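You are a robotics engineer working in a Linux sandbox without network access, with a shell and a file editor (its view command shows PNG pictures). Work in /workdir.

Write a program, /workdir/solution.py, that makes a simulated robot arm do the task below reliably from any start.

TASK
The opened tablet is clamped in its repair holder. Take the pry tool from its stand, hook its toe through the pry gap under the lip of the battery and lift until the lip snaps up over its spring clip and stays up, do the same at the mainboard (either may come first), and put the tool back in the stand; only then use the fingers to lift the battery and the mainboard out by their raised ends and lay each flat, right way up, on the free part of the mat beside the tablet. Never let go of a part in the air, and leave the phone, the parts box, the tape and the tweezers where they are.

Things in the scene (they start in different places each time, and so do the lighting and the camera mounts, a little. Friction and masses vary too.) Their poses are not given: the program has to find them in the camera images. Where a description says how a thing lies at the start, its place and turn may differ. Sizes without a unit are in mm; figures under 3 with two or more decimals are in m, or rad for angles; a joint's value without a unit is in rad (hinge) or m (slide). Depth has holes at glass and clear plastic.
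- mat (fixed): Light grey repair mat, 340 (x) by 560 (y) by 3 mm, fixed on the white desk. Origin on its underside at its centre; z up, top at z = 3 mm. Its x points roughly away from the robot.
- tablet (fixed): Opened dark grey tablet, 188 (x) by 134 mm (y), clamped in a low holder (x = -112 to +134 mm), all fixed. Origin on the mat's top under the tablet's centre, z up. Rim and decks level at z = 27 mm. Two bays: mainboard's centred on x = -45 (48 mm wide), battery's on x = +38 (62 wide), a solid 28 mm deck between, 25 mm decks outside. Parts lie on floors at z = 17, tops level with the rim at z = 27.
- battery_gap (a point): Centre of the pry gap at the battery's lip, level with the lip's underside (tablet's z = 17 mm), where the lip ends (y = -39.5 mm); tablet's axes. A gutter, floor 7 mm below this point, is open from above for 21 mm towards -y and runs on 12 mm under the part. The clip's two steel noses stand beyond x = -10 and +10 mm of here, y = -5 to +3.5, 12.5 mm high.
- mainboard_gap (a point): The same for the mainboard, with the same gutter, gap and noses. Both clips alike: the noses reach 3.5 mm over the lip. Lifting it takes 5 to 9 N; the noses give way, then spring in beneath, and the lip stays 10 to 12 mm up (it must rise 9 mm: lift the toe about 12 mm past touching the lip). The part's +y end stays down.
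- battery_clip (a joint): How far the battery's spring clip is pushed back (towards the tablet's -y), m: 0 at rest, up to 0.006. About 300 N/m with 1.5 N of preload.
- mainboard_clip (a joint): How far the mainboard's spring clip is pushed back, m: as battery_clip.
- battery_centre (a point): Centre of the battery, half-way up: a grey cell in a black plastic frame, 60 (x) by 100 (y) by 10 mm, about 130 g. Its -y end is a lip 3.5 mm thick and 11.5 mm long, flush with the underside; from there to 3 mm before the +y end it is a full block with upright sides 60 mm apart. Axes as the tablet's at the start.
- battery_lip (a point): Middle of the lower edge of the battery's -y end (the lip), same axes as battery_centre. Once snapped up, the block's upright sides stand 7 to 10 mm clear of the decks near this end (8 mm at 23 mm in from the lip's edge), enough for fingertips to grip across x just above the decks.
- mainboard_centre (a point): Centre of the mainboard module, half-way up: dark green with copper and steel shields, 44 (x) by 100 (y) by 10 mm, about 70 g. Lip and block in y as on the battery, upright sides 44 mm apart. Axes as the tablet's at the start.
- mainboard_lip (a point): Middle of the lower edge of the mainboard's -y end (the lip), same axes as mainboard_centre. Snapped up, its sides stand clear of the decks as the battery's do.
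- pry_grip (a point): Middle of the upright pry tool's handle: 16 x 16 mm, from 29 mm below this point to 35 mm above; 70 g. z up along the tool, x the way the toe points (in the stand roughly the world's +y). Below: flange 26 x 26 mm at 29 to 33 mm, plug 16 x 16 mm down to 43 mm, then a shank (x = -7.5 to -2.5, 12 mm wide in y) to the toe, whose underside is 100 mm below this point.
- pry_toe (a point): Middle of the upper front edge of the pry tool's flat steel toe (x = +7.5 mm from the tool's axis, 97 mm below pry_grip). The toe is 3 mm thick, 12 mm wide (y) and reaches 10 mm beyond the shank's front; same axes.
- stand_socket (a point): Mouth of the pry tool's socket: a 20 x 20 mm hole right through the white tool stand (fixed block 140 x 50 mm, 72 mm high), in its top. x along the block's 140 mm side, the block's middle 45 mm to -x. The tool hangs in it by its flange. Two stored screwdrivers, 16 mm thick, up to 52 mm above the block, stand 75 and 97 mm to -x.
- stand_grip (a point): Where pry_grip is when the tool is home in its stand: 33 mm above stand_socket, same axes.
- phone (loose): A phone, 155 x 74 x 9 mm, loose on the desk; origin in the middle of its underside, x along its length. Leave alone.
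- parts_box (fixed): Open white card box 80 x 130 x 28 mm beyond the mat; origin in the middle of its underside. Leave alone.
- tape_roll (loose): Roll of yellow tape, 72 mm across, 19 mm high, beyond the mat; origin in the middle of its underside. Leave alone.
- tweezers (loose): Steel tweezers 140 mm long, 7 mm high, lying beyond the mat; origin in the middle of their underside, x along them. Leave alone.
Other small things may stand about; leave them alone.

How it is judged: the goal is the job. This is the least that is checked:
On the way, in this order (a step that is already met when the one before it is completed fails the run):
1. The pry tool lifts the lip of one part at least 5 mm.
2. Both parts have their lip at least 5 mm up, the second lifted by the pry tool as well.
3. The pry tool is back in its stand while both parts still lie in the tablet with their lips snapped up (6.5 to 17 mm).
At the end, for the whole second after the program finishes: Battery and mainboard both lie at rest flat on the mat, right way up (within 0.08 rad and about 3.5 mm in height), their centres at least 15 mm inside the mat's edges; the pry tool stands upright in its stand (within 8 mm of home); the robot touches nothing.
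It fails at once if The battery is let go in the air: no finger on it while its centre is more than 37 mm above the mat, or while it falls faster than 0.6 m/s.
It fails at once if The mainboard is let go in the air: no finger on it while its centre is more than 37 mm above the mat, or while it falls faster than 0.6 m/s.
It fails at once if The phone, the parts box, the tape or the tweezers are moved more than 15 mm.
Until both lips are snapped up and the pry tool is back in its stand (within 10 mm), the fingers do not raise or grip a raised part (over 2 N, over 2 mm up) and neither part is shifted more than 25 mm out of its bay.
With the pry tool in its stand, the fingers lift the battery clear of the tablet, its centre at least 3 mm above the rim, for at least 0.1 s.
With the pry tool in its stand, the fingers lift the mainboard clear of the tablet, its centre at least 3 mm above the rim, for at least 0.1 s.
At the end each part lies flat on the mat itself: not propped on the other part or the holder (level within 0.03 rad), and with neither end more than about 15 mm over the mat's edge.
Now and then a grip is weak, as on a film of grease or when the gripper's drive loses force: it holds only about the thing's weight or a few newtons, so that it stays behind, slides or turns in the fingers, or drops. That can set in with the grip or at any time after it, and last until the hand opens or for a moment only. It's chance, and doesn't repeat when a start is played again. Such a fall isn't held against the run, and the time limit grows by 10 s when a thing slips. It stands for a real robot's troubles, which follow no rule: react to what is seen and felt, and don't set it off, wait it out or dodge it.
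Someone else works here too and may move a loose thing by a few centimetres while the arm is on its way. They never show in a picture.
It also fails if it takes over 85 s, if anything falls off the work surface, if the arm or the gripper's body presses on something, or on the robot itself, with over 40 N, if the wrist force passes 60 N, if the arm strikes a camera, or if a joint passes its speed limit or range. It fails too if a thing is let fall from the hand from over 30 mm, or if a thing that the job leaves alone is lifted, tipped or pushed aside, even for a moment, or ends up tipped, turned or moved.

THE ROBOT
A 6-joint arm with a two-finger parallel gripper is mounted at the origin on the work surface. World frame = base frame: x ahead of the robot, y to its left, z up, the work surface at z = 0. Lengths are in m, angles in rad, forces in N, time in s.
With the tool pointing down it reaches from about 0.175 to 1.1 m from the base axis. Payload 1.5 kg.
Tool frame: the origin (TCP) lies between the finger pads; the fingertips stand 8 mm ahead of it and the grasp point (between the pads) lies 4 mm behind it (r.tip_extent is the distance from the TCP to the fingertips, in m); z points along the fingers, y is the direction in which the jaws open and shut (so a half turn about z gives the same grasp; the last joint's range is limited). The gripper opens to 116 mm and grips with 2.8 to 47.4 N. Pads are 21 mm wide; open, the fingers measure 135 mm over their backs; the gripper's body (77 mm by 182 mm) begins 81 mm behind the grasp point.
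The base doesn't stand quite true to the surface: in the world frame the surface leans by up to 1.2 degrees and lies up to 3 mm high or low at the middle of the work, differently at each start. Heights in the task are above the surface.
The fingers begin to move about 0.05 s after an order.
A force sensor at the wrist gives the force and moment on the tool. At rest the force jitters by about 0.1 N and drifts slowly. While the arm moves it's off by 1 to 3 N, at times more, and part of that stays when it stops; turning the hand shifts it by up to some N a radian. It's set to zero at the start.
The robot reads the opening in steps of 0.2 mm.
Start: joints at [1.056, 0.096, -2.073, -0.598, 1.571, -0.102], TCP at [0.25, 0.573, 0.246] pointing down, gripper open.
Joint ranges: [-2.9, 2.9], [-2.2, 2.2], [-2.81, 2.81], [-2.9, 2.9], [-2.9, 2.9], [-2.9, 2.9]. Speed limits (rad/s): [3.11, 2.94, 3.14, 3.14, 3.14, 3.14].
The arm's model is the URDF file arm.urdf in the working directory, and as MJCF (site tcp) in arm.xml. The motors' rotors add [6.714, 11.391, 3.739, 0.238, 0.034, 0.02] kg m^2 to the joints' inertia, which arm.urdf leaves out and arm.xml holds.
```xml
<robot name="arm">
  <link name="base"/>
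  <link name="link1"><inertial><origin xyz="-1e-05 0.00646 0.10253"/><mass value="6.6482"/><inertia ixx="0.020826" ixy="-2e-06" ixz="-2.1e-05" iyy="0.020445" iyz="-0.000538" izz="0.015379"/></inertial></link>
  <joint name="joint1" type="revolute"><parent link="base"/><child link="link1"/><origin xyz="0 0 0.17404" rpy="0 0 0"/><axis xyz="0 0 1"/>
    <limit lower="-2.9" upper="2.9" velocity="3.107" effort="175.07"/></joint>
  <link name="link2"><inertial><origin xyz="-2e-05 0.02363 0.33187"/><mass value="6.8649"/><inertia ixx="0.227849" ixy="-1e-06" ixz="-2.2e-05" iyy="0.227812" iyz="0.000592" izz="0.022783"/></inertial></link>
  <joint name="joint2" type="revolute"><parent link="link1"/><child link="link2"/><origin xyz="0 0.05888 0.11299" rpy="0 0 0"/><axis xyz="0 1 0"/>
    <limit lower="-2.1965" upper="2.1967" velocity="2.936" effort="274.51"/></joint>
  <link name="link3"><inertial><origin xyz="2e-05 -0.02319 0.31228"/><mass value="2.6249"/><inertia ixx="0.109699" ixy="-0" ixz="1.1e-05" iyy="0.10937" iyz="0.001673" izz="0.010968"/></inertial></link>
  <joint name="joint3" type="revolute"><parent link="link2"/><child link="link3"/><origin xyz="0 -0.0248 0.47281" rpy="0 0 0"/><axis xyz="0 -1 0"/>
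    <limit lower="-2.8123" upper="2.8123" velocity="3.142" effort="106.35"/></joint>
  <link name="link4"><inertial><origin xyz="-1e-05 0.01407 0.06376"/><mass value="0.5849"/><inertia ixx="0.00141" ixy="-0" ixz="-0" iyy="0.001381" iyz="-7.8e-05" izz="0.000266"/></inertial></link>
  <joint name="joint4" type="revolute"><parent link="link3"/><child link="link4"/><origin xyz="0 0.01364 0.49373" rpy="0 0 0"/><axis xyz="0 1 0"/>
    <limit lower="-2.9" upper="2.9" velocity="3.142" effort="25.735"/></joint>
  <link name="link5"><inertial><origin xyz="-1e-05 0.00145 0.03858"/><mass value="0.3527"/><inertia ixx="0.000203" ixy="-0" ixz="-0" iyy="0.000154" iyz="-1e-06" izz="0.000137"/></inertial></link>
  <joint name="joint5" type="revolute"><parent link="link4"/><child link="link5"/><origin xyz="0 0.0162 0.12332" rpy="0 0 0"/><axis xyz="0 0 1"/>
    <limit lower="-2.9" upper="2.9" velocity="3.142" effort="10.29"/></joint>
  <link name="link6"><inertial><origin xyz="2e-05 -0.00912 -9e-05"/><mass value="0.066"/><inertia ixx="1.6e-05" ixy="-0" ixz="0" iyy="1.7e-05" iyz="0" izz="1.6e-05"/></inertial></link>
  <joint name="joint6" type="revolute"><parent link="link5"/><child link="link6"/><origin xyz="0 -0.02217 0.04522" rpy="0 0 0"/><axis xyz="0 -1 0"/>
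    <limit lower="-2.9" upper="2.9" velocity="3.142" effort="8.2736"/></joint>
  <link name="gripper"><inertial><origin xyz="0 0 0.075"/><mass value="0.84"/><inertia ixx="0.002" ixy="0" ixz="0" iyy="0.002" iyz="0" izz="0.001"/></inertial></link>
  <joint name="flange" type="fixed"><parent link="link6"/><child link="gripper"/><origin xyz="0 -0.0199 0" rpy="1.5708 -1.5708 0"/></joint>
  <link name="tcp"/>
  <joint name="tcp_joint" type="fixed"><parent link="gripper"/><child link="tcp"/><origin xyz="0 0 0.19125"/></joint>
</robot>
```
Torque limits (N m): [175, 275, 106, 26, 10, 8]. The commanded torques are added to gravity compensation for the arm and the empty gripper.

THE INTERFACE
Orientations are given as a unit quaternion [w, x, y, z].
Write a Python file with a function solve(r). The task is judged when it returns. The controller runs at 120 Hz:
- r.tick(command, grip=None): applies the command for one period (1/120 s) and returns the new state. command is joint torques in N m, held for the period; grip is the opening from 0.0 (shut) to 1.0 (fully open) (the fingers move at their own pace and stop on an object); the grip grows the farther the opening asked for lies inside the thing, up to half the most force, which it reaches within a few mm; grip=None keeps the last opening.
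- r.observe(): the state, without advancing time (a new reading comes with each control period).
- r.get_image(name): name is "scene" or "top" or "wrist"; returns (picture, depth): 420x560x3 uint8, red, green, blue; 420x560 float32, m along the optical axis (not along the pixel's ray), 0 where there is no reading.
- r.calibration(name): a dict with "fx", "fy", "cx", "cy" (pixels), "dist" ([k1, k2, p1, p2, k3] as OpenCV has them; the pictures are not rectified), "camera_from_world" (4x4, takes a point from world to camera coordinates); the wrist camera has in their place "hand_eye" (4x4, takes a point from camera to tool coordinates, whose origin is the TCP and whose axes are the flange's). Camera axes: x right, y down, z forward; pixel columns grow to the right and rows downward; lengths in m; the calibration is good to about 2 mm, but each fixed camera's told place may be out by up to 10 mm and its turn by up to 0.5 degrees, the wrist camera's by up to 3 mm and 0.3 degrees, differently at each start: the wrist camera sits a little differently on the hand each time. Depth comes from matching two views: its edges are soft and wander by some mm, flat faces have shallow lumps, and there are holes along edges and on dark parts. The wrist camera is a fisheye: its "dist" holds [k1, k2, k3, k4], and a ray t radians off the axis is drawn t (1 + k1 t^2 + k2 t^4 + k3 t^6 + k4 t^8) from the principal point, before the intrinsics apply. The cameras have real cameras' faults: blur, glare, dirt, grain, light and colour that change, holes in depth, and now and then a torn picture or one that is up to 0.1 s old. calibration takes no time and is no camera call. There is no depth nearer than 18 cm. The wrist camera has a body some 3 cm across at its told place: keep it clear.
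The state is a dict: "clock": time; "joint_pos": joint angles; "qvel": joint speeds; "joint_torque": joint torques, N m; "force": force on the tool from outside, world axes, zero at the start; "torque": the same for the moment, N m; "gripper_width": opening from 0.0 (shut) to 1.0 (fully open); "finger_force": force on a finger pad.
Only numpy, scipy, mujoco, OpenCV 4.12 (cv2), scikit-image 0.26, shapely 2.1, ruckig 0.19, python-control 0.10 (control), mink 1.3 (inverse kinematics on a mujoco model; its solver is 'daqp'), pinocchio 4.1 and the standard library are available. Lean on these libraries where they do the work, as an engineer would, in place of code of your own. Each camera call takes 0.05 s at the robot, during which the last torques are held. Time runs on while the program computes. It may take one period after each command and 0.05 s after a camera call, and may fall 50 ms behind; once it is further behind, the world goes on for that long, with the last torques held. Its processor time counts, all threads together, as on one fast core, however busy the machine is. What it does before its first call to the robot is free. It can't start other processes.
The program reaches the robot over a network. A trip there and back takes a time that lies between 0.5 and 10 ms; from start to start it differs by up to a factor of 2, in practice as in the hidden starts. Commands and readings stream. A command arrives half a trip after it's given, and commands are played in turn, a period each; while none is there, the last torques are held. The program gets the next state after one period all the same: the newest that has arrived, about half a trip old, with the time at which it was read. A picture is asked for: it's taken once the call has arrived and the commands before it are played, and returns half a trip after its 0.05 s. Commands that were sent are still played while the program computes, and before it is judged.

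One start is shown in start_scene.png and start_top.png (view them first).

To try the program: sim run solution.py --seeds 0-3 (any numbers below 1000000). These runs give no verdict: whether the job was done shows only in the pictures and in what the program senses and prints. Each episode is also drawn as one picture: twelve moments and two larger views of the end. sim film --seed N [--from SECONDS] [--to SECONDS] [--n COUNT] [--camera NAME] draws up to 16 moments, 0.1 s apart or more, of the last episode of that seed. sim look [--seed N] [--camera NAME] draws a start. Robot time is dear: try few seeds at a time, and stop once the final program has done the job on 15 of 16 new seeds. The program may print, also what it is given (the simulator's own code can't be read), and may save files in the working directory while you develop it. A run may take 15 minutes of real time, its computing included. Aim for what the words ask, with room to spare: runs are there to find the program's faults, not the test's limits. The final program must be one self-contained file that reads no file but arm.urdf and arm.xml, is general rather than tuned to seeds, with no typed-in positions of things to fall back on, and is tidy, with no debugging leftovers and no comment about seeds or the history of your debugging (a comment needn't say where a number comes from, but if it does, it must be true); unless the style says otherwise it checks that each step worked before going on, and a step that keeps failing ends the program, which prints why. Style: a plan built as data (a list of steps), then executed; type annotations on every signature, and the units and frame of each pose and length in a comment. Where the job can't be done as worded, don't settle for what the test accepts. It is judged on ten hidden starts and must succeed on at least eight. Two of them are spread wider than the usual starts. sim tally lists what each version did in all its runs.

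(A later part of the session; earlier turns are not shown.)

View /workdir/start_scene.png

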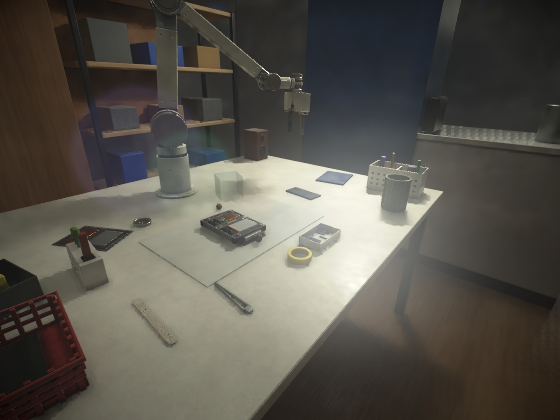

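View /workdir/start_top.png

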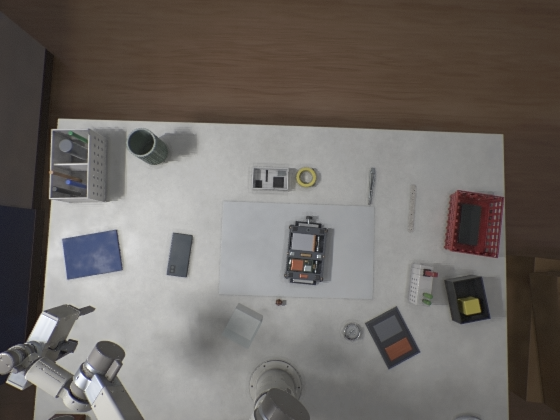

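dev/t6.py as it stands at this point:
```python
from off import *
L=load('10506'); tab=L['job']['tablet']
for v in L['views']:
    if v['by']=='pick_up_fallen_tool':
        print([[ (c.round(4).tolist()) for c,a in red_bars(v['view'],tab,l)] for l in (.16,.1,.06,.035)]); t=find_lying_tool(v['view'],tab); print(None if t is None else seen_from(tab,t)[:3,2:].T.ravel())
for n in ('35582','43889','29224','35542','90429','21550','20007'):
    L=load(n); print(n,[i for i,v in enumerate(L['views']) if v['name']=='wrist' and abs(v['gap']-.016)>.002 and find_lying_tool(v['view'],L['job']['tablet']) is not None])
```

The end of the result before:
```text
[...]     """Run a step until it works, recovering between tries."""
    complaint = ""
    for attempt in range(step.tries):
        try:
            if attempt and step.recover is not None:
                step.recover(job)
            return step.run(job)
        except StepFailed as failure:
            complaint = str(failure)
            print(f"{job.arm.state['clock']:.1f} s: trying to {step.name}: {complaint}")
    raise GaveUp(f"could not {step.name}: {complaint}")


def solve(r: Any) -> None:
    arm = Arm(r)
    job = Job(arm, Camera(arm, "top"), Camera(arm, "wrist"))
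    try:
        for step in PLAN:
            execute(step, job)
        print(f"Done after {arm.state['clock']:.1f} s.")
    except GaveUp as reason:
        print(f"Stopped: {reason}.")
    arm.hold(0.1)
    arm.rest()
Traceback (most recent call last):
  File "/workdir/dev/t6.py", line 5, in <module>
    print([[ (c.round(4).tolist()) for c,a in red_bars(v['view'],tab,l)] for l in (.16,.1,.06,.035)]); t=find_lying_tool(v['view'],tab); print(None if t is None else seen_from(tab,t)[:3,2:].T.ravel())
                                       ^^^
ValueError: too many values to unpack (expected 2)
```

```bash
cd /workdir; sed -n 332,720p solution.py
```

```bash
cd /workdir; sed -n 720,850p solution.py; sed -i 's/print(\[\[ (c.round.*\]); t=find/t=find/' dev/t6.py; python dev/t6.py
```

```text
class View:
    camera: Camera
    where: Pose    # the camera
    colour: Array
    points: Array  # per pixel, world frame; NaN without depth

    def rectify(self, plane: Pose, half: Sequence[float], cell: float) -> tuple[Array, Array]:
        """Colour, and height above the plane, as seen through each cell of a grid in the plane.
        The grid reaches `half` from the origin; columns run along x and rows along y."""
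        x, y = grid(half, cell)
        pixels = self.camera.project(transform(seen_from(self.where, plane), np.dstack([x, y, 0 * x])))
        heights = ((self.points - plane[:3, 3]) @ plane[:3, 2]).astype(np.float32)
        return (cv2.remap(self.colour, pixels, None, cv2.INTER_LINEAR),
                cv2.remap(heights, pixels, None, cv2.INTER_NEAREST, borderValue=np.nan))

    def within(self, frame: Pose, box: Sequence[float]) -> Array:
        """The points inside a box (x0, x1, y0, y1, z0, z1), all in the given frame."""
        points = self.points[np.isfinite(self.points[..., 2])]
        points = transform(np.linalg.inv(frame), points)
        return points[((points > box[0::2]) & (points < box[1::2])).all(axis=1)]

    def fit_plane(self, guess: Pose, box: Sequence[float], band: float) -> Pose:
        """The guess, moved onto the flat face that lies within `band` of it over the box
        (x0, x1, y0, y1 in the guess's frame)."""
        points = self.within(guess, (*box, -band, band))
        require(len(points) > 80, "too little depth on a face")
        basis, z = np.c_[points[:, :2], np.ones(len(points))], points[:, 2]
        fit = np.array([0, 0, np.median(z)])
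        for _ in range(6):
            misfit = np.abs(z - basis @ fit)
            kept = misfit < 3 * np.median(misfit)
            fit = np.linalg.lstsq(basis[kept], z[kept], rcond=None)[0]
        return guess @ pose(z=fit[2], pitch=-np.arctan(fit[0]), roll=np.arctan(fit[1]))


def grid(half: Sequence[float], cell: float) -> list[Array]:
    return np.meshgrid(*(cell * np.arange(-round(h / cell), round(h / cell) + 1) for h in half))


def paint(patches: Sequence[Patch], background: Sequence[float], half: Sequence[float],
          cell: float) -> Array:
    x, y = (1000 * axis[..., None] for axis in grid(half, cell))
    image = np.ones_like(x) * background
    for x0, x1, y0, y1, *values in patches:
        cover = (np.clip(np.minimum(x[:1] - x0, x1 - x[:1]) / (1000 * cell) + 0.5, 0, 1)
                 * np.clip(np.minimum(y[:, :1] - y0, y1 - y[:, :1]) / (1000 * cell) + 0.5, 0, 1))
        image += cover * (values - image)
    return image.astype(np.float32)


def detail(image: Array, scale: float = 4.0) -> Array:
    """Band-pass filter that keeps edges and drops shading and grain; scale in cells."""
    return cv2.GaussianBlur(image, (0, 0), 0.9) - cv2.GaussianBlur(image, (0, 0), scale)


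def tones(colour: Array) -> Array:
    """Brightness and warmth (red over blue), evened out for the exposure."""
    root = np.sqrt(colour / np.percentile(colour, 90))
    return np.dstack([root.mean(axis=2), root[..., 0] - root[..., 2]]).astype(np.float32)


def vertex(before: float, peak: float, after: float) -> float:
    """Where the parabola through three samples peaks, in sample steps from the middle one."""
    return 0.5 * (before - after) / min(before - 2 * peak + after, -1e-9)


def match(image: Array, template: Array, mask: Array, cell: float, turns: Array) -> tuple[Pose, float]:
    """Best place and turn of a square template in an image: its pose in the image's frame,
    and the normalised correlation over the mask there."""
    size, found = len(template), []
    power = (np.atleast_3d(image) ** 2).sum(axis=2)
    for turn in turns:
        spin = cv2.getRotationMatrix2D(((size - 1) / 2,) * 2, -np.degrees(turn), 1)
        turned = cv2.warpAffine(template, spin, (size, size), flags=cv2.INTER_CUBIC)
        energy = cv2.matchTemplate(power, cv2.warpAffine(mask, spin, (size, size)), cv2.TM_CCORR)
        energy = (np.abs(energy) + 0.05 * energy.max() + 1e-9) * (turned ** 2).sum()
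        scores = cv2.matchTemplate(image, turned, cv2.TM_CCORR) / np.sqrt(energy)
        _, best, _, (column, row) = cv2.minMaxLoc(scores[1:-1, 1:-1])
        across, along = scores[row + 1, column:column + 3], scores[row:row + 3, column + 1]
        dx, dy = np.clip([vertex(*across), vertex(*along)], -1, 1)
        best += 0.25 * (dx * (across[2] - across[0]) + dy * (along[2] - along[0]))
        found.append((best, (column + 1 + dx - (scores.shape[1] - 1) / 2) * cell,
                      (row + 1 + dy - (scores.shape[0] - 1) / 2) * cell, turn))
    table = np.array(found)
    index = int(table[:, 0].argmax())
    score, x, y, turn = table[index]
    if 0 < index < len(turns) - 1:
        turn += vertex(*table[index - 1:index + 2, 0]) * (turns[1] - turns[0])
    return pose(x, y, 0, turn), float(score)


def fan(reach: float, step: float) -> Array:
    """Turns (rad) from -reach to +reach, both arguments in degrees."""
    return np.radians(np.arange(-reach, reach + step / 2, step))


# -------------------------------------------------------------------------------- the things

MAT_HALF = np.array([0.170, 0.280])
MAT_THICKNESS = 0.003
# In the tablet's frame, whose z = 0 is the mat's top.
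RIM_Z, GUTTER_Z, LIP_Z, LIP_Y = 0.027, 0.010, 0.017, -0.0395
GUTTER_MIDDLE_Y = LIP_Y - 0.0105
TABLET_HALF_Y = 0.070
# A part's frame has the tablet's axes and lies in the middle of the part's top face.
PART_LENGTH, PART_THICKNESS = 0.100, 0.010
RAISED_END = 0.020  # from a sloping part's middle to where the fingers take it
# The stand's frame lies in the mouth of the socket.
STAND_HEIGHT, STAND_MIDDLE_X, TOOL_HOME_Z = 0.072, -0.045, 0.033
# The tool's frame lies at its grip point, z up and x along the toe.
HANDLE_TOP, HANDLE_WIDTH, FLANGE_TOP = 0.035, 0.016, -0.029
TOE_DEPTH, TOE_THICKNESS, TOOL_GRIP_Z = 0.100, 0.003, -0.006
# By the toe's heading from the hand's x, in quarter turns anticlockwise seen from above:
# the middle of the shank's face towards the wrist camera, (x, y) in the hand's frame.
SHANK_FACES = np.array([(-0.0025, 0), (0.006, 0.005), (0.0075, 0), (0.006, -0.005)])
SNAPPED_UP = 0.007    # least rise of a lip that rests on its clip

CLEAR_HEIGHT = 0.19   # world height of the TCP at which the empty hand clears everything
SEARCH_HEIGHT = 0.17  # of the TCP above the mat, to look for a fallen thing
PART_HOVER = 0.085    # of the TCP above the mat, to measure a part
CARRY_TOP = 0.056     # of a carried part's top face above the mat
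TOE_HOVER = 0.055     # of the toe above the mat, over the tablet
TOOL_LIFT = 0.125     # of the tool above its home, at which the toe clears the screwdrivers
LEAST_RADIUS = 0.37   # from the base's axis, at which a part is still handled with ease
TOOL_OPENING = 0.04   # of the jaws around the handle


@dataclass(frozen=True)
class Part:
    name: str
    bay_x: float  # tablet's frame
    width: float
    marks: tuple[Patch, ...]  # brightness and warmth of its top face, the outline first

    @property
    def home(self) -> Pose:
        """The part latched in its bay, in the tablet's frame."""
        return pose(self.bay_x, LIP_Y + PART_LENGTH / 2, RIM_Z)


BATTERY = Part("battery", 0.038, 0.060, (
    (-30, 30, -50, 50, 0.45, 0), (-29.5, 29.5, -32.5, 43.5, 1.0, 0),
    (-29.5, 29.5, -38.5, -32.5, 0.82, 0.3)))
MAINBOARD = Part("mainboard", -0.045, 0.044, (
    (-22, 22, -50, 50, 0.5, 0), (-19.5, 19.5, -4, 36, 0.75, 0.3), (-19, 2, -34, -10, 0.88, 0),
    (13.5, 19, -19.5, -9, 0.82, 0.22), (0, 18.5, 39, 45.5, 0.95, 0)))
PARTS = (BATTERY, MAINBOARD)
TABLET_MARKS: tuple[Patch, ...] = (
    (-94, 94, -67, 67, 0.64, 0), (-69, -21, -61, 61, 0.45, 0), (7, 69, -61, 61, 0.45, 0),
    (-89.5, -76.5, -14, 14, 0.7, 0.28), (-11.5, -2.5, -19, 19, 0.85, 0.25),
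    (-14, 0, 41, 55, 0.88, 0), (-14, 0, -55, -41, 0.88, 0),
    *((x0 + 1000 * part.bay_x, x1 + 1000 * part.bay_x, y0 + 10.5, y1 + 10.5, *values)
      for part in PARTS for x0, x1, y0, y1, *values in part.marks))
MAT_BRIGHTNESS, DECK_BRIGHTNESS = 1.0, 0.58


def match_marks(view: View, guess: Pose, marks: Sequence[Patch], surround: float,
                reach: Sequence[float], cell: float, turns: Array) -> tuple[Pose, float]:
    """Find a marked face in the plane of the guess, up to `reach` (x, y) off."""
    x, y = marks[0][1] + 5, marks[0][3] + 5  # mm, the outline and a border around it
    half = np.full(2, np.hypot(x, y) / 1000)
    mask = paint([(-x, x, -y, y, 1)], (0,), half, cell)
    template = mask * detail(paint(marks, (surround, 0), half, cell))
    colour, _ = view.rectify(guess, half + reach, cell)
    offset, score = match(detail(tones(colour)), template, mask, cell, turns)
    return guess @ offset, score


def match_stand(view: View, guess: Pose, reach: Sequence[float], cell: float,
                turns: Array) -> tuple[Pose, float]:
    """Find the middle of the stand's top in the plane of the guess, up to `reach` (x, y) off,
    as a block of the right height with free desk around it."""
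    half = np.full(2, 0.11)
    _, height = view.rectify(guess, half + reach, cell)
    image = np.where((height > -0.02) & (height < 0.075), 1, -0.6) * np.isfinite(height)
    mask = paint([(-95, 95, -50, 50, 1)], (0,), half, cell)
    template = cv2.GaussianBlur(mask * paint([(-70, 70, -25, 25, 1)], (-0.6,), half, cell), (0, 0), 1)
    offset, score = match(image.astype(np.float32), template, mask, cell, turns)
    return guess @ offset, score


def match_handle(view: View, guess: Pose) -> tuple[Pose, float]:
    """Find the red top of the tool's handle in the plane of the guess, seen from straight above."""
    cell, half = 0.0005, np.full(2, 0.014)
    colour, _ = view.rectify(guess, half + 0.01, cell)
    redness = (colour[..., 0] - colour[..., 1]) / colour.mean()
    template = cv2.GaussianBlur(paint([(-8, 8, -8, 8, 1)], (0,), half, cell), (0, 0), 2)
    return match(redness - np.median(redness), template, np.ones_like(template), cell, np.zeros(1))


def match_mat(view: View, plane: Pose) -> tuple[Pose, float]:
    """Find the mat by its faint outline, around the origin of a plane with about its heading."""
    cell = 0.003
    colour, _ = view.rectify(plane, (0.41, 0.45), cell)
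    grey = np.log(colour.mean(axis=2) + 10)
    x, y = grid((0.33, 0.33), cell)
    edges, sides = [], []
    for across, along, axis in ((x, y, 0), (y, x, 1)):
        slope = np.abs(cv2.Sobel(cv2.blur(grey, (1, 7) if axis == 0 else (7, 1)), -1, 1 - axis, axis))
        strength = np.tanh(slope / (5 * np.median(slope)))
        edges.append(strength - cv2.GaussianBlur(strength, (0, 0), 5))
        sides.append(np.exp(-0.5 * ((np.abs(across) - MAT_HALF[axis]) / cell) ** 2)
                     * (np.abs(along) < MAT_HALF[1 - axis]))
    outline = np.dstack(sides).astype(np.float32)
    offset, score = match(np.dstack(edges), outline, np.ones(x.shape, np.float32), cell, fan(20, 1))
    return plane @ offset, score


def flange_distance(view: View, hand: Pose) -> float:
    """How far ahead of the TCP the top of the held tool's flange is."""
    points = view.within(hand, (-0.005, 0.016, -0.0125, 0.0125, FINGERTIP + 0.006, 0.07))
    ahead = points[np.abs(points[:, 1]) > 0.009, 2]
    require(len(ahead) >= 5, "the tool's flange is not to be seen")
    return float(np.median(ahead[np.abs(ahead - np.percentile(ahead, 30)) < 0.003]))


def shank_face(view: View, hand: Pose, flange: float) -> Array:
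    """A point in the middle of the held tool's shank, on the camera's side; hand's frame.
    A shank on the far side hides behind the flange: then the toe in front of it is measured."""
    points = view.within(hand, (-0.03, 0.04, -0.009, 0.009, flange + 0.025, flange + 0.052))
    if len(points) < 8:
        toe = view.within(hand, (-0.012, 0.01, -0.006, 0.006, flange + 0.056, flange + 0.072))
        points = toe - (0.004, 0, 0)
    require(len(points) >= 8, "the tool's shank is not to be seen")
    return np.median(points, axis=0)


def toe_heading(view: View, hand: Pose) -> int:
    """Which way the held tool's toe points (see SHANK_FACES): the shank lies off the axis."""
    face = shank_face(view, hand, flange_distance(view, hand))
    return int(np.linalg.norm(SHANK_FACES - face[:2], axis=1).argmin())


def tool_in_hand(view: View, hand: Pose, heading: int) -> Pose:
    """The held tool in the hand's frame, from the depth of its handle, flange and shank.
    The jaws leave it free to slide along their faces and to swing about the hand's y."""
    flange = flange_distance(view, hand)
    shank = shank_face(view, hand, flange) - (SHANK_FACES[heading, 0], 0, 0)
    face = view.within(hand, (-0.01, 0.025, -0.005, 0.005, 0, flange - 0.004))
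    handle = np.median(face, axis=0) - (HANDLE_WIDTH / 2, 0, 0) if len(face) >= 8 else np.zeros(3)
    slope = (shank[0] - handle[0]) / (shank[2] - handle[2])
    z = flange + 0.009 * slope  # the flange is seen some 9 mm off the axis
    on_axis = pose(handle[0] + slope * (z - handle[2]), 0, z, pitch=np.arctan(slope))
    return on_axis @ DOWN @ pose(z=-FLANGE_TOP, yaw=heading * np.pi / 2)


def toe_distance(one: Pose, other: Pose) -> float:
    """How far apart the toe is in two poses of the tool."""
    return float(np.linalg.norm((one - other) @ (0, 0, -TOE_DEPTH, 1)))


def red_bars(view: View, ground: Pose, least_redness: float) -> list[Pose]:
    """The upper face, x along it, of each red thing of the handle's size that lies on the ground."""
    colour = cv2.GaussianBlur(view.colour, (0, 0), 0.7) / np.median(view.colour[view.camera.usable], axis=0)
    red, green, blue = np.moveaxis(colour, 2, 0)
    mask = red - green - np.abs(green - blue) > least_redness
    _, labels = cv2.connectedComponents(cv2.dilate(mask.astype(np.uint8), np.ones((3, 3), np.uint8)))
    mask &= np.isfinite(view.points[..., 2])
    points, labels, bars = transform(np.linalg.inv(ground), view.points[mask]), labels[mask], []
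    for label in np.flatnonzero(np.bincount(labels) > 60):
        blob = points[labels == label]
        blob = blob[blob[:, 2] > np.median(blob[:, 2]) - 0.006 - np.std(blob[:, 2])]
        centre = blob.mean(axis=0)
        axes = np.linalg.svd(blob - centre, full_matrices=False)[2]
        low, high = np.percentile((blob - centre) @ axes.T, (1, 99), axis=0)
        length, width, _ = high - low
        if 0.053 < length < 0.072 and width < 0.026 and centre[2] < 0.08 and abs(axes[0, 2]) < 0.6:
            middle, (dx, dy, dz) = centre + axes[0] * (low[0] + high[0]) / 2, axes[0]
            bars.append(ground @ pose(*middle, np.arctan2(dy, dx), -np.arcsin(dz)))
    return bars


def ridge_beyond(view: View, bar: Pose) -> float:
    """By how much something narrow stands out in line with a bar, beyond its +x end."""
    _, height = view.rectify(bar @ pose(0.065, 0, -0.005), (0.03, 0.02), 0.002)
    height = np.nan_to_num(height, nan=-1.0)
    middle, sides = height[6:15].max(axis=0), height[[0, 1, 2, -3, -2, -1]].max(axis=0)
    return float(np.clip(middle - sides, 0, 0.008).mean() - np.abs(middle).clip(0, 0.02).mean() / 4)


def find_lying_tool(view: View, ground: Pose) -> Pose | None:
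    """A tool that lies in view: a red handle, which haze may pale, with a shank beyond it.
    The pose's x leaves the handle's upper face, whichever way the toe points."""
    for least_redness in (0.16, 0.1, 0.06, 0.035):
        bars = [bar @ pose(yaw=turn) for bar in red_bars(view, ground, least_redness) for turn in (0, np.pi)]
        best = max(bars, key=partial(ridge_beyond, view), default=None)
        if best is not None and ridge_beyond(view, best) > 0.003:
            return best @ pose(0.003, 0, -HANDLE_WIDTH / 2, pitch=-np.pi / 2)
    return None


def top_face(view: View, part: Part, guess: Pose) -> Pose:
    """The guess of a part's pose, with its height and tilt measured."""
    x = part.width / 2 - 0.005
    return view.fit_plane(guess, (-x, x, -0.033, 0.042), 0.02)


def clearance(mat: Pose, part: Part, lying: Pose) -> float:
    """Least distance of a part's corners inside the mat's edges."""
    corners = np.array([(x * part.width, y * PART_LENGTH, 0) for x in (-0.5, 0.5) for y in (-0.5, 0.5)])
    return float((MAT_HALF - np.abs(transform(seen_from(mat, lying), corners)[:, :2])).min())


# ----------------------------------------------------------------------------------- the job

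@dataclass
class Job:
    """The robot and what it has found out so far."""
    arm: Arm
    top: Camera
    wrist: Camera
    overview: View | None = None  # the latest top picture with the arm out of the way
    desk: Pose | None = None
    mat: Pose | None = None       # the middle of its top face
    tablet: Pose | None = None
    stand: Pose | None = None
    parts: dict[Part, Pose] = field(default_factory=dict)  # as last known
    held: Pose | None = None      # the tool or part last gripped, in the hand's frame
    grip_turn: float = 0.0        # heading of the hand on the tool, from the stand's x
    toe_heading: int = 0          # see SHANK_FACES
    grip_in_doubt: bool = False   # whether the present grip on the tool seems to have slipped
    # Where a hand in line with the tool would be, in the frame of the hand that holds it.
    in_line: Pose = field(default_factory=pose)

    @property
    def tool_home(self) -> Pose:
        return self.stand @ pose(z=TOOL_HOME_Z, yaw=self.grip_turn + self.toe_heading * np.pi / 2)

    @property
    def proper_hold(self) -> Pose:
        """The tool in the frame of a hand in line with it, when it has not slipped."""
        return DOWN @ pose(z=-TOOL_GRIP_Z, yaw=self.toe_heading * np.pi / 2)

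    def hand_to_view(self, spot: Pose, height: float, yaw: float) -> Pose:
        """Hand pose that puts the wrist camera straight over a spot, the TCP `height` above it."""
        return spot @ pose(z=height, yaw=yaw) @ DOWN @ pose(*-self.wrist.mount[:2, 3])

    def hand_for(self, thing: Pose) -> Pose:
        """Hand pose that puts the held thing at this pose."""
        return thing @ np.linalg.inv(self.held)

    def hand_for_toe(self, x: float, y: float, z: float) -> Pose:
        """Hand pose that puts the tool's axis at (x, y) and its toe's underside at z, in the
        tablet's frame, with the toe pointing along +y."""
        return self.hand_for(self.tablet @ pose(x, y, z + TOE_DEPTH, np.pi / 2))

    def toe(self) -> Array:
        """The toe's underside on the tool's axis, in the tablet's frame."""
        return seen_from(self.tablet, self.arm.hand @ self.held @ pose(z=-TOE_DEPTH))[:3, 3]

    def rise_to(self, height: float, pace: Pace) -> None:
        """Raise the TCP to this height above the mat, if it is lower."""
        lift = height - seen_from(self.tablet, self.arm.hand)[2, 3]
        if lift > 0.001:
            self.arm.shift(self.tablet, (0, 0, lift), pace)


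# --------------------------------------------------------------------------- finding the scene

def survey(job: Job) -> None:
    """Find the desk, the tablet and the mat roughly, from above."""
    view = job.overview = job.top.look()
    job.desk = view.fit_plane(pose(0.5), (-0.35, 0.3, -0.6, 0.6), 0.04)
    rim, score = match_marks(view, job.desk @ pose(0.05, 0, MAT_THICKNESS + RIM_Z), TABLET_MARKS,
                             MAT_BRIGHTNESS, (0.3, 0.4), 0.0035, fan(48, 4))
    require(score > 0.45, "the tablet is not in the top picture")
    job.tablet = rim @ pose(z=-RIM_Z)
    job.mat, score = match_mat(view, laid_on(job.tablet, pose(*job.tablet[:3, 3])))
    require(score > 0.06, "the mat's outline is not in the top picture")


def measure_tablet(job: Job) -> None:
    """Measure the tablet from two sides. The wrist camera's mounting error turns with the hand:
    it cancels in the mean, and half the difference corrects the mount."""
    tablet, found = job.tablet, []
    for yaw, height in ((np.pi / 2, CLEAR_HEIGHT), (-np.pi / 2, 0)):
        job.arm.travel(job.hand_to_view(tablet, 0.075, yaw), height)
        view = job.wrist.look()
        rim = view.fit_plane(tablet @ pose(z=RIM_Z), (-0.075, 0.075, -0.025, 0.05), 0.025)
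        rim = view.fit_plane(rim @ pose(z=-RIM_Z), (-0.12, 0.12, -0.19, 0.19), 0.006) @ pose(z=RIM_Z)
        for reach, cell, turns in ((0.03, 0.002, fan(6, 2)), (0.004, 0.001, fan(1.5, 0.5))):
            rim, score = match_marks(view, rim, TABLET_MARKS, MAT_BRIGHTNESS, (reach, reach), cell, turns)
        require(score > 0.4, "the wrist camera does not recognise the tablet")
        found.append(rim)
        tablet = laid_on(tablet, rim)
    half = coordinates(seen_from(found[1], found[0])) / 2
    require(np.linalg.norm(half[:3]) < 0.008 and abs(half[3]) < 0.01, "two views of the tablet disagree")
    rim = found[1] @ pose(*half)
    job.wrist.mount[:3, 3] += job.arm.hand[:3, :3].T @ (rim - found[1])[:3, 3]
```

```text
    job.wrist.mount[:3, 3] += job.arm.hand[:3, :3].T @ (rim - found[1])[:3, 3]
    mat_from_tablet = seen_from(job.tablet, job.mat)
    job.tablet = rim @ pose(z=-RIM_Z)
    job.mat = job.tablet @ mat_from_tablet
    job.parts = {part: job.tablet @ part.home for part in PARTS}


def measure_stand(job: Job) -> None:
    """Find the stand from above, then measure it and the tool's handle from close by."""
    plane = job.desk @ pose(z=STAND_HEIGHT)
    rough, score = max((match_stand(view, plane, (0.3, 0.68), 0.005, fan(54, 6))
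                        for view in (job.overview, job.top.look())), key=lambda result: result[1])
    require(score > 0.5, "the stand is not in the top picture")
    stand = laid_on(job.tablet, rough) @ pose(-STAND_MIDDLE_X)
    stand[2, 3] = rough[2, 3]
    for height in (CLEAR_HEIGHT, 0, 0):
        job.arm.travel(job.hand_to_view(stand, 0.11, 0), height)
        view = job.wrist.look()
        face = view.fit_plane(stand @ pose(-0.025), (-0.04, 0.045, -0.022, 0.022), 0.02)
        guess = stand @ pose(STAND_MIDDLE_X, 0, seen_from(stand, face)[2, 3])
        middle, score = match_stand(view, guess, (0.03, 0.03), 0.0015, fan(8, 1))
        require(score > 0.5, "the wrist camera does not recognise the stand")
        stand = middle @ pose(-STAND_MIDDLE_X)
        offset, fit = match_handle(view, stand @ pose(z=TOOL_HOME_Z + HANDLE_TOP))
        require(fit > 0.7, "the pry tool is not in its stand")
        stand = stand @ offset
        if np.linalg.norm(seen_from(stand, view.where)[:2, 3]) < 0.005:
            job.stand = stand
            return
    raise StepFailed("the measurements of the stand do not settle")


# ------------------------------------------------------------------------------- the pry tool

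def take_tool(job: Job) -> None:
    """Draw the tool from its stand, and see which way its toe points and how it sits."""
    arm = job.arm
    job.held, job.in_line, job.grip_in_doubt = job.proper_hold, pose(), False
    arm.opening = TOOL_OPENING
    above = job.hand_for(job.tool_home @ pose(z=0.062))
    arm.travel(above, CLEAR_HEIGHT if apart(arm.hand, above) > 0.1 else 0)
    arm.set_jaws(TOOL_OPENING)
    require(not arm.move(job.hand_for(job.tool_home), GENTLE, push=8), "the fingers hit the tool")
    arm.grip(HANDLE_WIDTH)
    arm.shift(job.stand, (0, 0, TOOL_LIFT), GENTLE)
    view = job.wrist.look()
    job.toe_heading = toe_heading(view, arm.hand)
    job.held = job.proper_hold
    follow_tool(job, view)
    require(not job.grip_in_doubt, "the grip on the tool is weak")
    require(job.toe_heading != 3, "held this way, the wrist cannot turn the toe to the lips")


def prepare_new_grip(job: Job) -> None:
    """After a failed try at taking the tool: leave it in its stand, and choose the next grip."""
    execute(STOW_TOOL, job)
    if job.toe_heading == 3:
        quarter = 1 if job.stand[1, 3] > 0 else -1
        job.grip_turn, job.toe_heading = job.grip_turn + quarter * np.pi / 2, (3 - quarter) % 4


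def follow_tool(job: Job, view: View) -> None:
    """Take over the tool's pose in the hand as seen, if it has moved by more than the noise."""
    job.arm.check_grip()
    seen = tool_in_hand(view, job.arm.hand @ job.in_line, job.toe_heading)
    job.grip_in_doubt |= toe_distance(seen, job.proper_hold) > 0.0045 or not job.arm.grip_is_firm
    if job.grip_in_doubt or toe_distance(job.in_line @ seen, job.held) > 0.0025:
        job.held = job.in_line @ seen


def check_tool(job: Job) -> None:
    follow_tool(job, job.wrist.look())


def renew_grip(job: Job) -> None:
    """With the tool standing on its toe, loosen the jaws and take it afresh."""
    arm = job.arm
    check_tool(job)
    tool = arm.hand @ job.held
    require(abs(job.toe()[2] - GUTTER_Z) < 0.003 and tilt(seen_from(job.tablet, tool)) < 0.035,
            "the tool does not stand upright on the gutter's floor")
    print(f"{arm.state['clock']:.1f} s: the grip on the tool is weak; renewing it")
    arm.set_jaws(HANDLE_WIDTH + 0.005)
    job.held, job.grip_in_doubt = job.proper_hold, False
    arm.move(job.hand_for(tool), GENTLE)
    arm.grip(HANDLE_WIDTH)
    arm.shift(job.tablet, (0, 0, 0.004), NEAR)
    check_tool(job)


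def find_gutter_floor(job: Job, part: Part) -> float:
    """Lower the toe into the pry gap until it feels the floor; return the floor's height as the
    toe finds it (tablet's frame). A weak grip is renewed there."""
    for _ in range(3):
        blocked = job.arm.move(job.hand_for_toe(part.bay_x, GUTTER_MIDDLE_Y, GUTTER_Z + 0.004), NEAR, push=5)
        job.grip_in_doubt |= blocked
        require(not blocked, "the toe missed the pry gap")
        felt = job.arm.touch_down(job.tablet, 0.008, TOUCH)
        if felt and not job.grip_in_doubt:
            return job.toe()[2]
        renew_grip(job)
    raise StepFailed("the tool keeps slipping")


def withdraw_toe(job: Job) -> None:
    """Take the toe out from under a lip, if it is there, and up out of the gutter."""
    _, y, z = job.toe()
    if z < RIM_Z and 0.001 < abs(y - GUTTER_MIDDLE_Y) < 0.02:
        job.arm.shift(job.tablet, (0, GUTTER_MIDDLE_Y - y, 0), PROBE, push=6)
    if z < TOE_HOVER:
        require(not job.arm.shift(job.tablet, (0, 0, TOE_HOVER - z), GENTLE, push=8), "the toe is caught")


def lip_rise(job: Job, part: Part) -> float:
    lip = job.parts[part] @ pose(0, -PART_LENGTH / 2, -PART_THICKNESS)
    return seen_from(job.tablet, lip)[2, 3] - LIP_Z


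def pry(part: Part, job: Job) -> None:
    """Hook the toe under the part's lip, lift it over the clip and see that it stays up."""
    arm, x = job.arm, part.bay_x
    arm.travel(job.hand_for_toe(x, GUTTER_MIDDLE_Y, TOE_HOVER), arm.hand[2, 3] - 0.01, CARRY)
    check_tool(job)
    blocked = arm.move(job.hand_for_toe(x, GUTTER_MIDDLE_Y, RIM_Z + 0.006), GENTLE, push=8)
    require(not blocked, "the toe hit the tablet")
    floor = find_gutter_floor(job, part)
    touching = floor + LIP_Z - GUTTER_Z - TOE_THICKNESS  # the toe's height when it meets the lip
    hooked_y = LIP_Y + 0.0005                            # leaves 2 mm between shank and lip
    arm.move(job.hand_for_toe(x, GUTTER_MIDDLE_Y, (floor + touching) / 2), PROBE)
    arm.move(job.hand_for_toe(x, hooked_y, (floor + touching) / 2), PROBE, push=2.5)
    job.grip_in_doubt = job.toe()[1] < hooked_y - 0.004
[-0.4348 -0.8968 -0.0817  0.0555  0.1275  0.0095]
[-0.404  -0.9115 -0.0768  0.0558  0.1297  0.0099]
None
None
[-0.4135 -0.9066 -0.0843  0.0564  0.1294  0.0107]
None
None
[-0.388  -0.917  -0.093   0.0563  0.1289  0.0106]
None
35582 []
43889 []
29224 []
35542 []
90429 []
21550 []
20007 []
```

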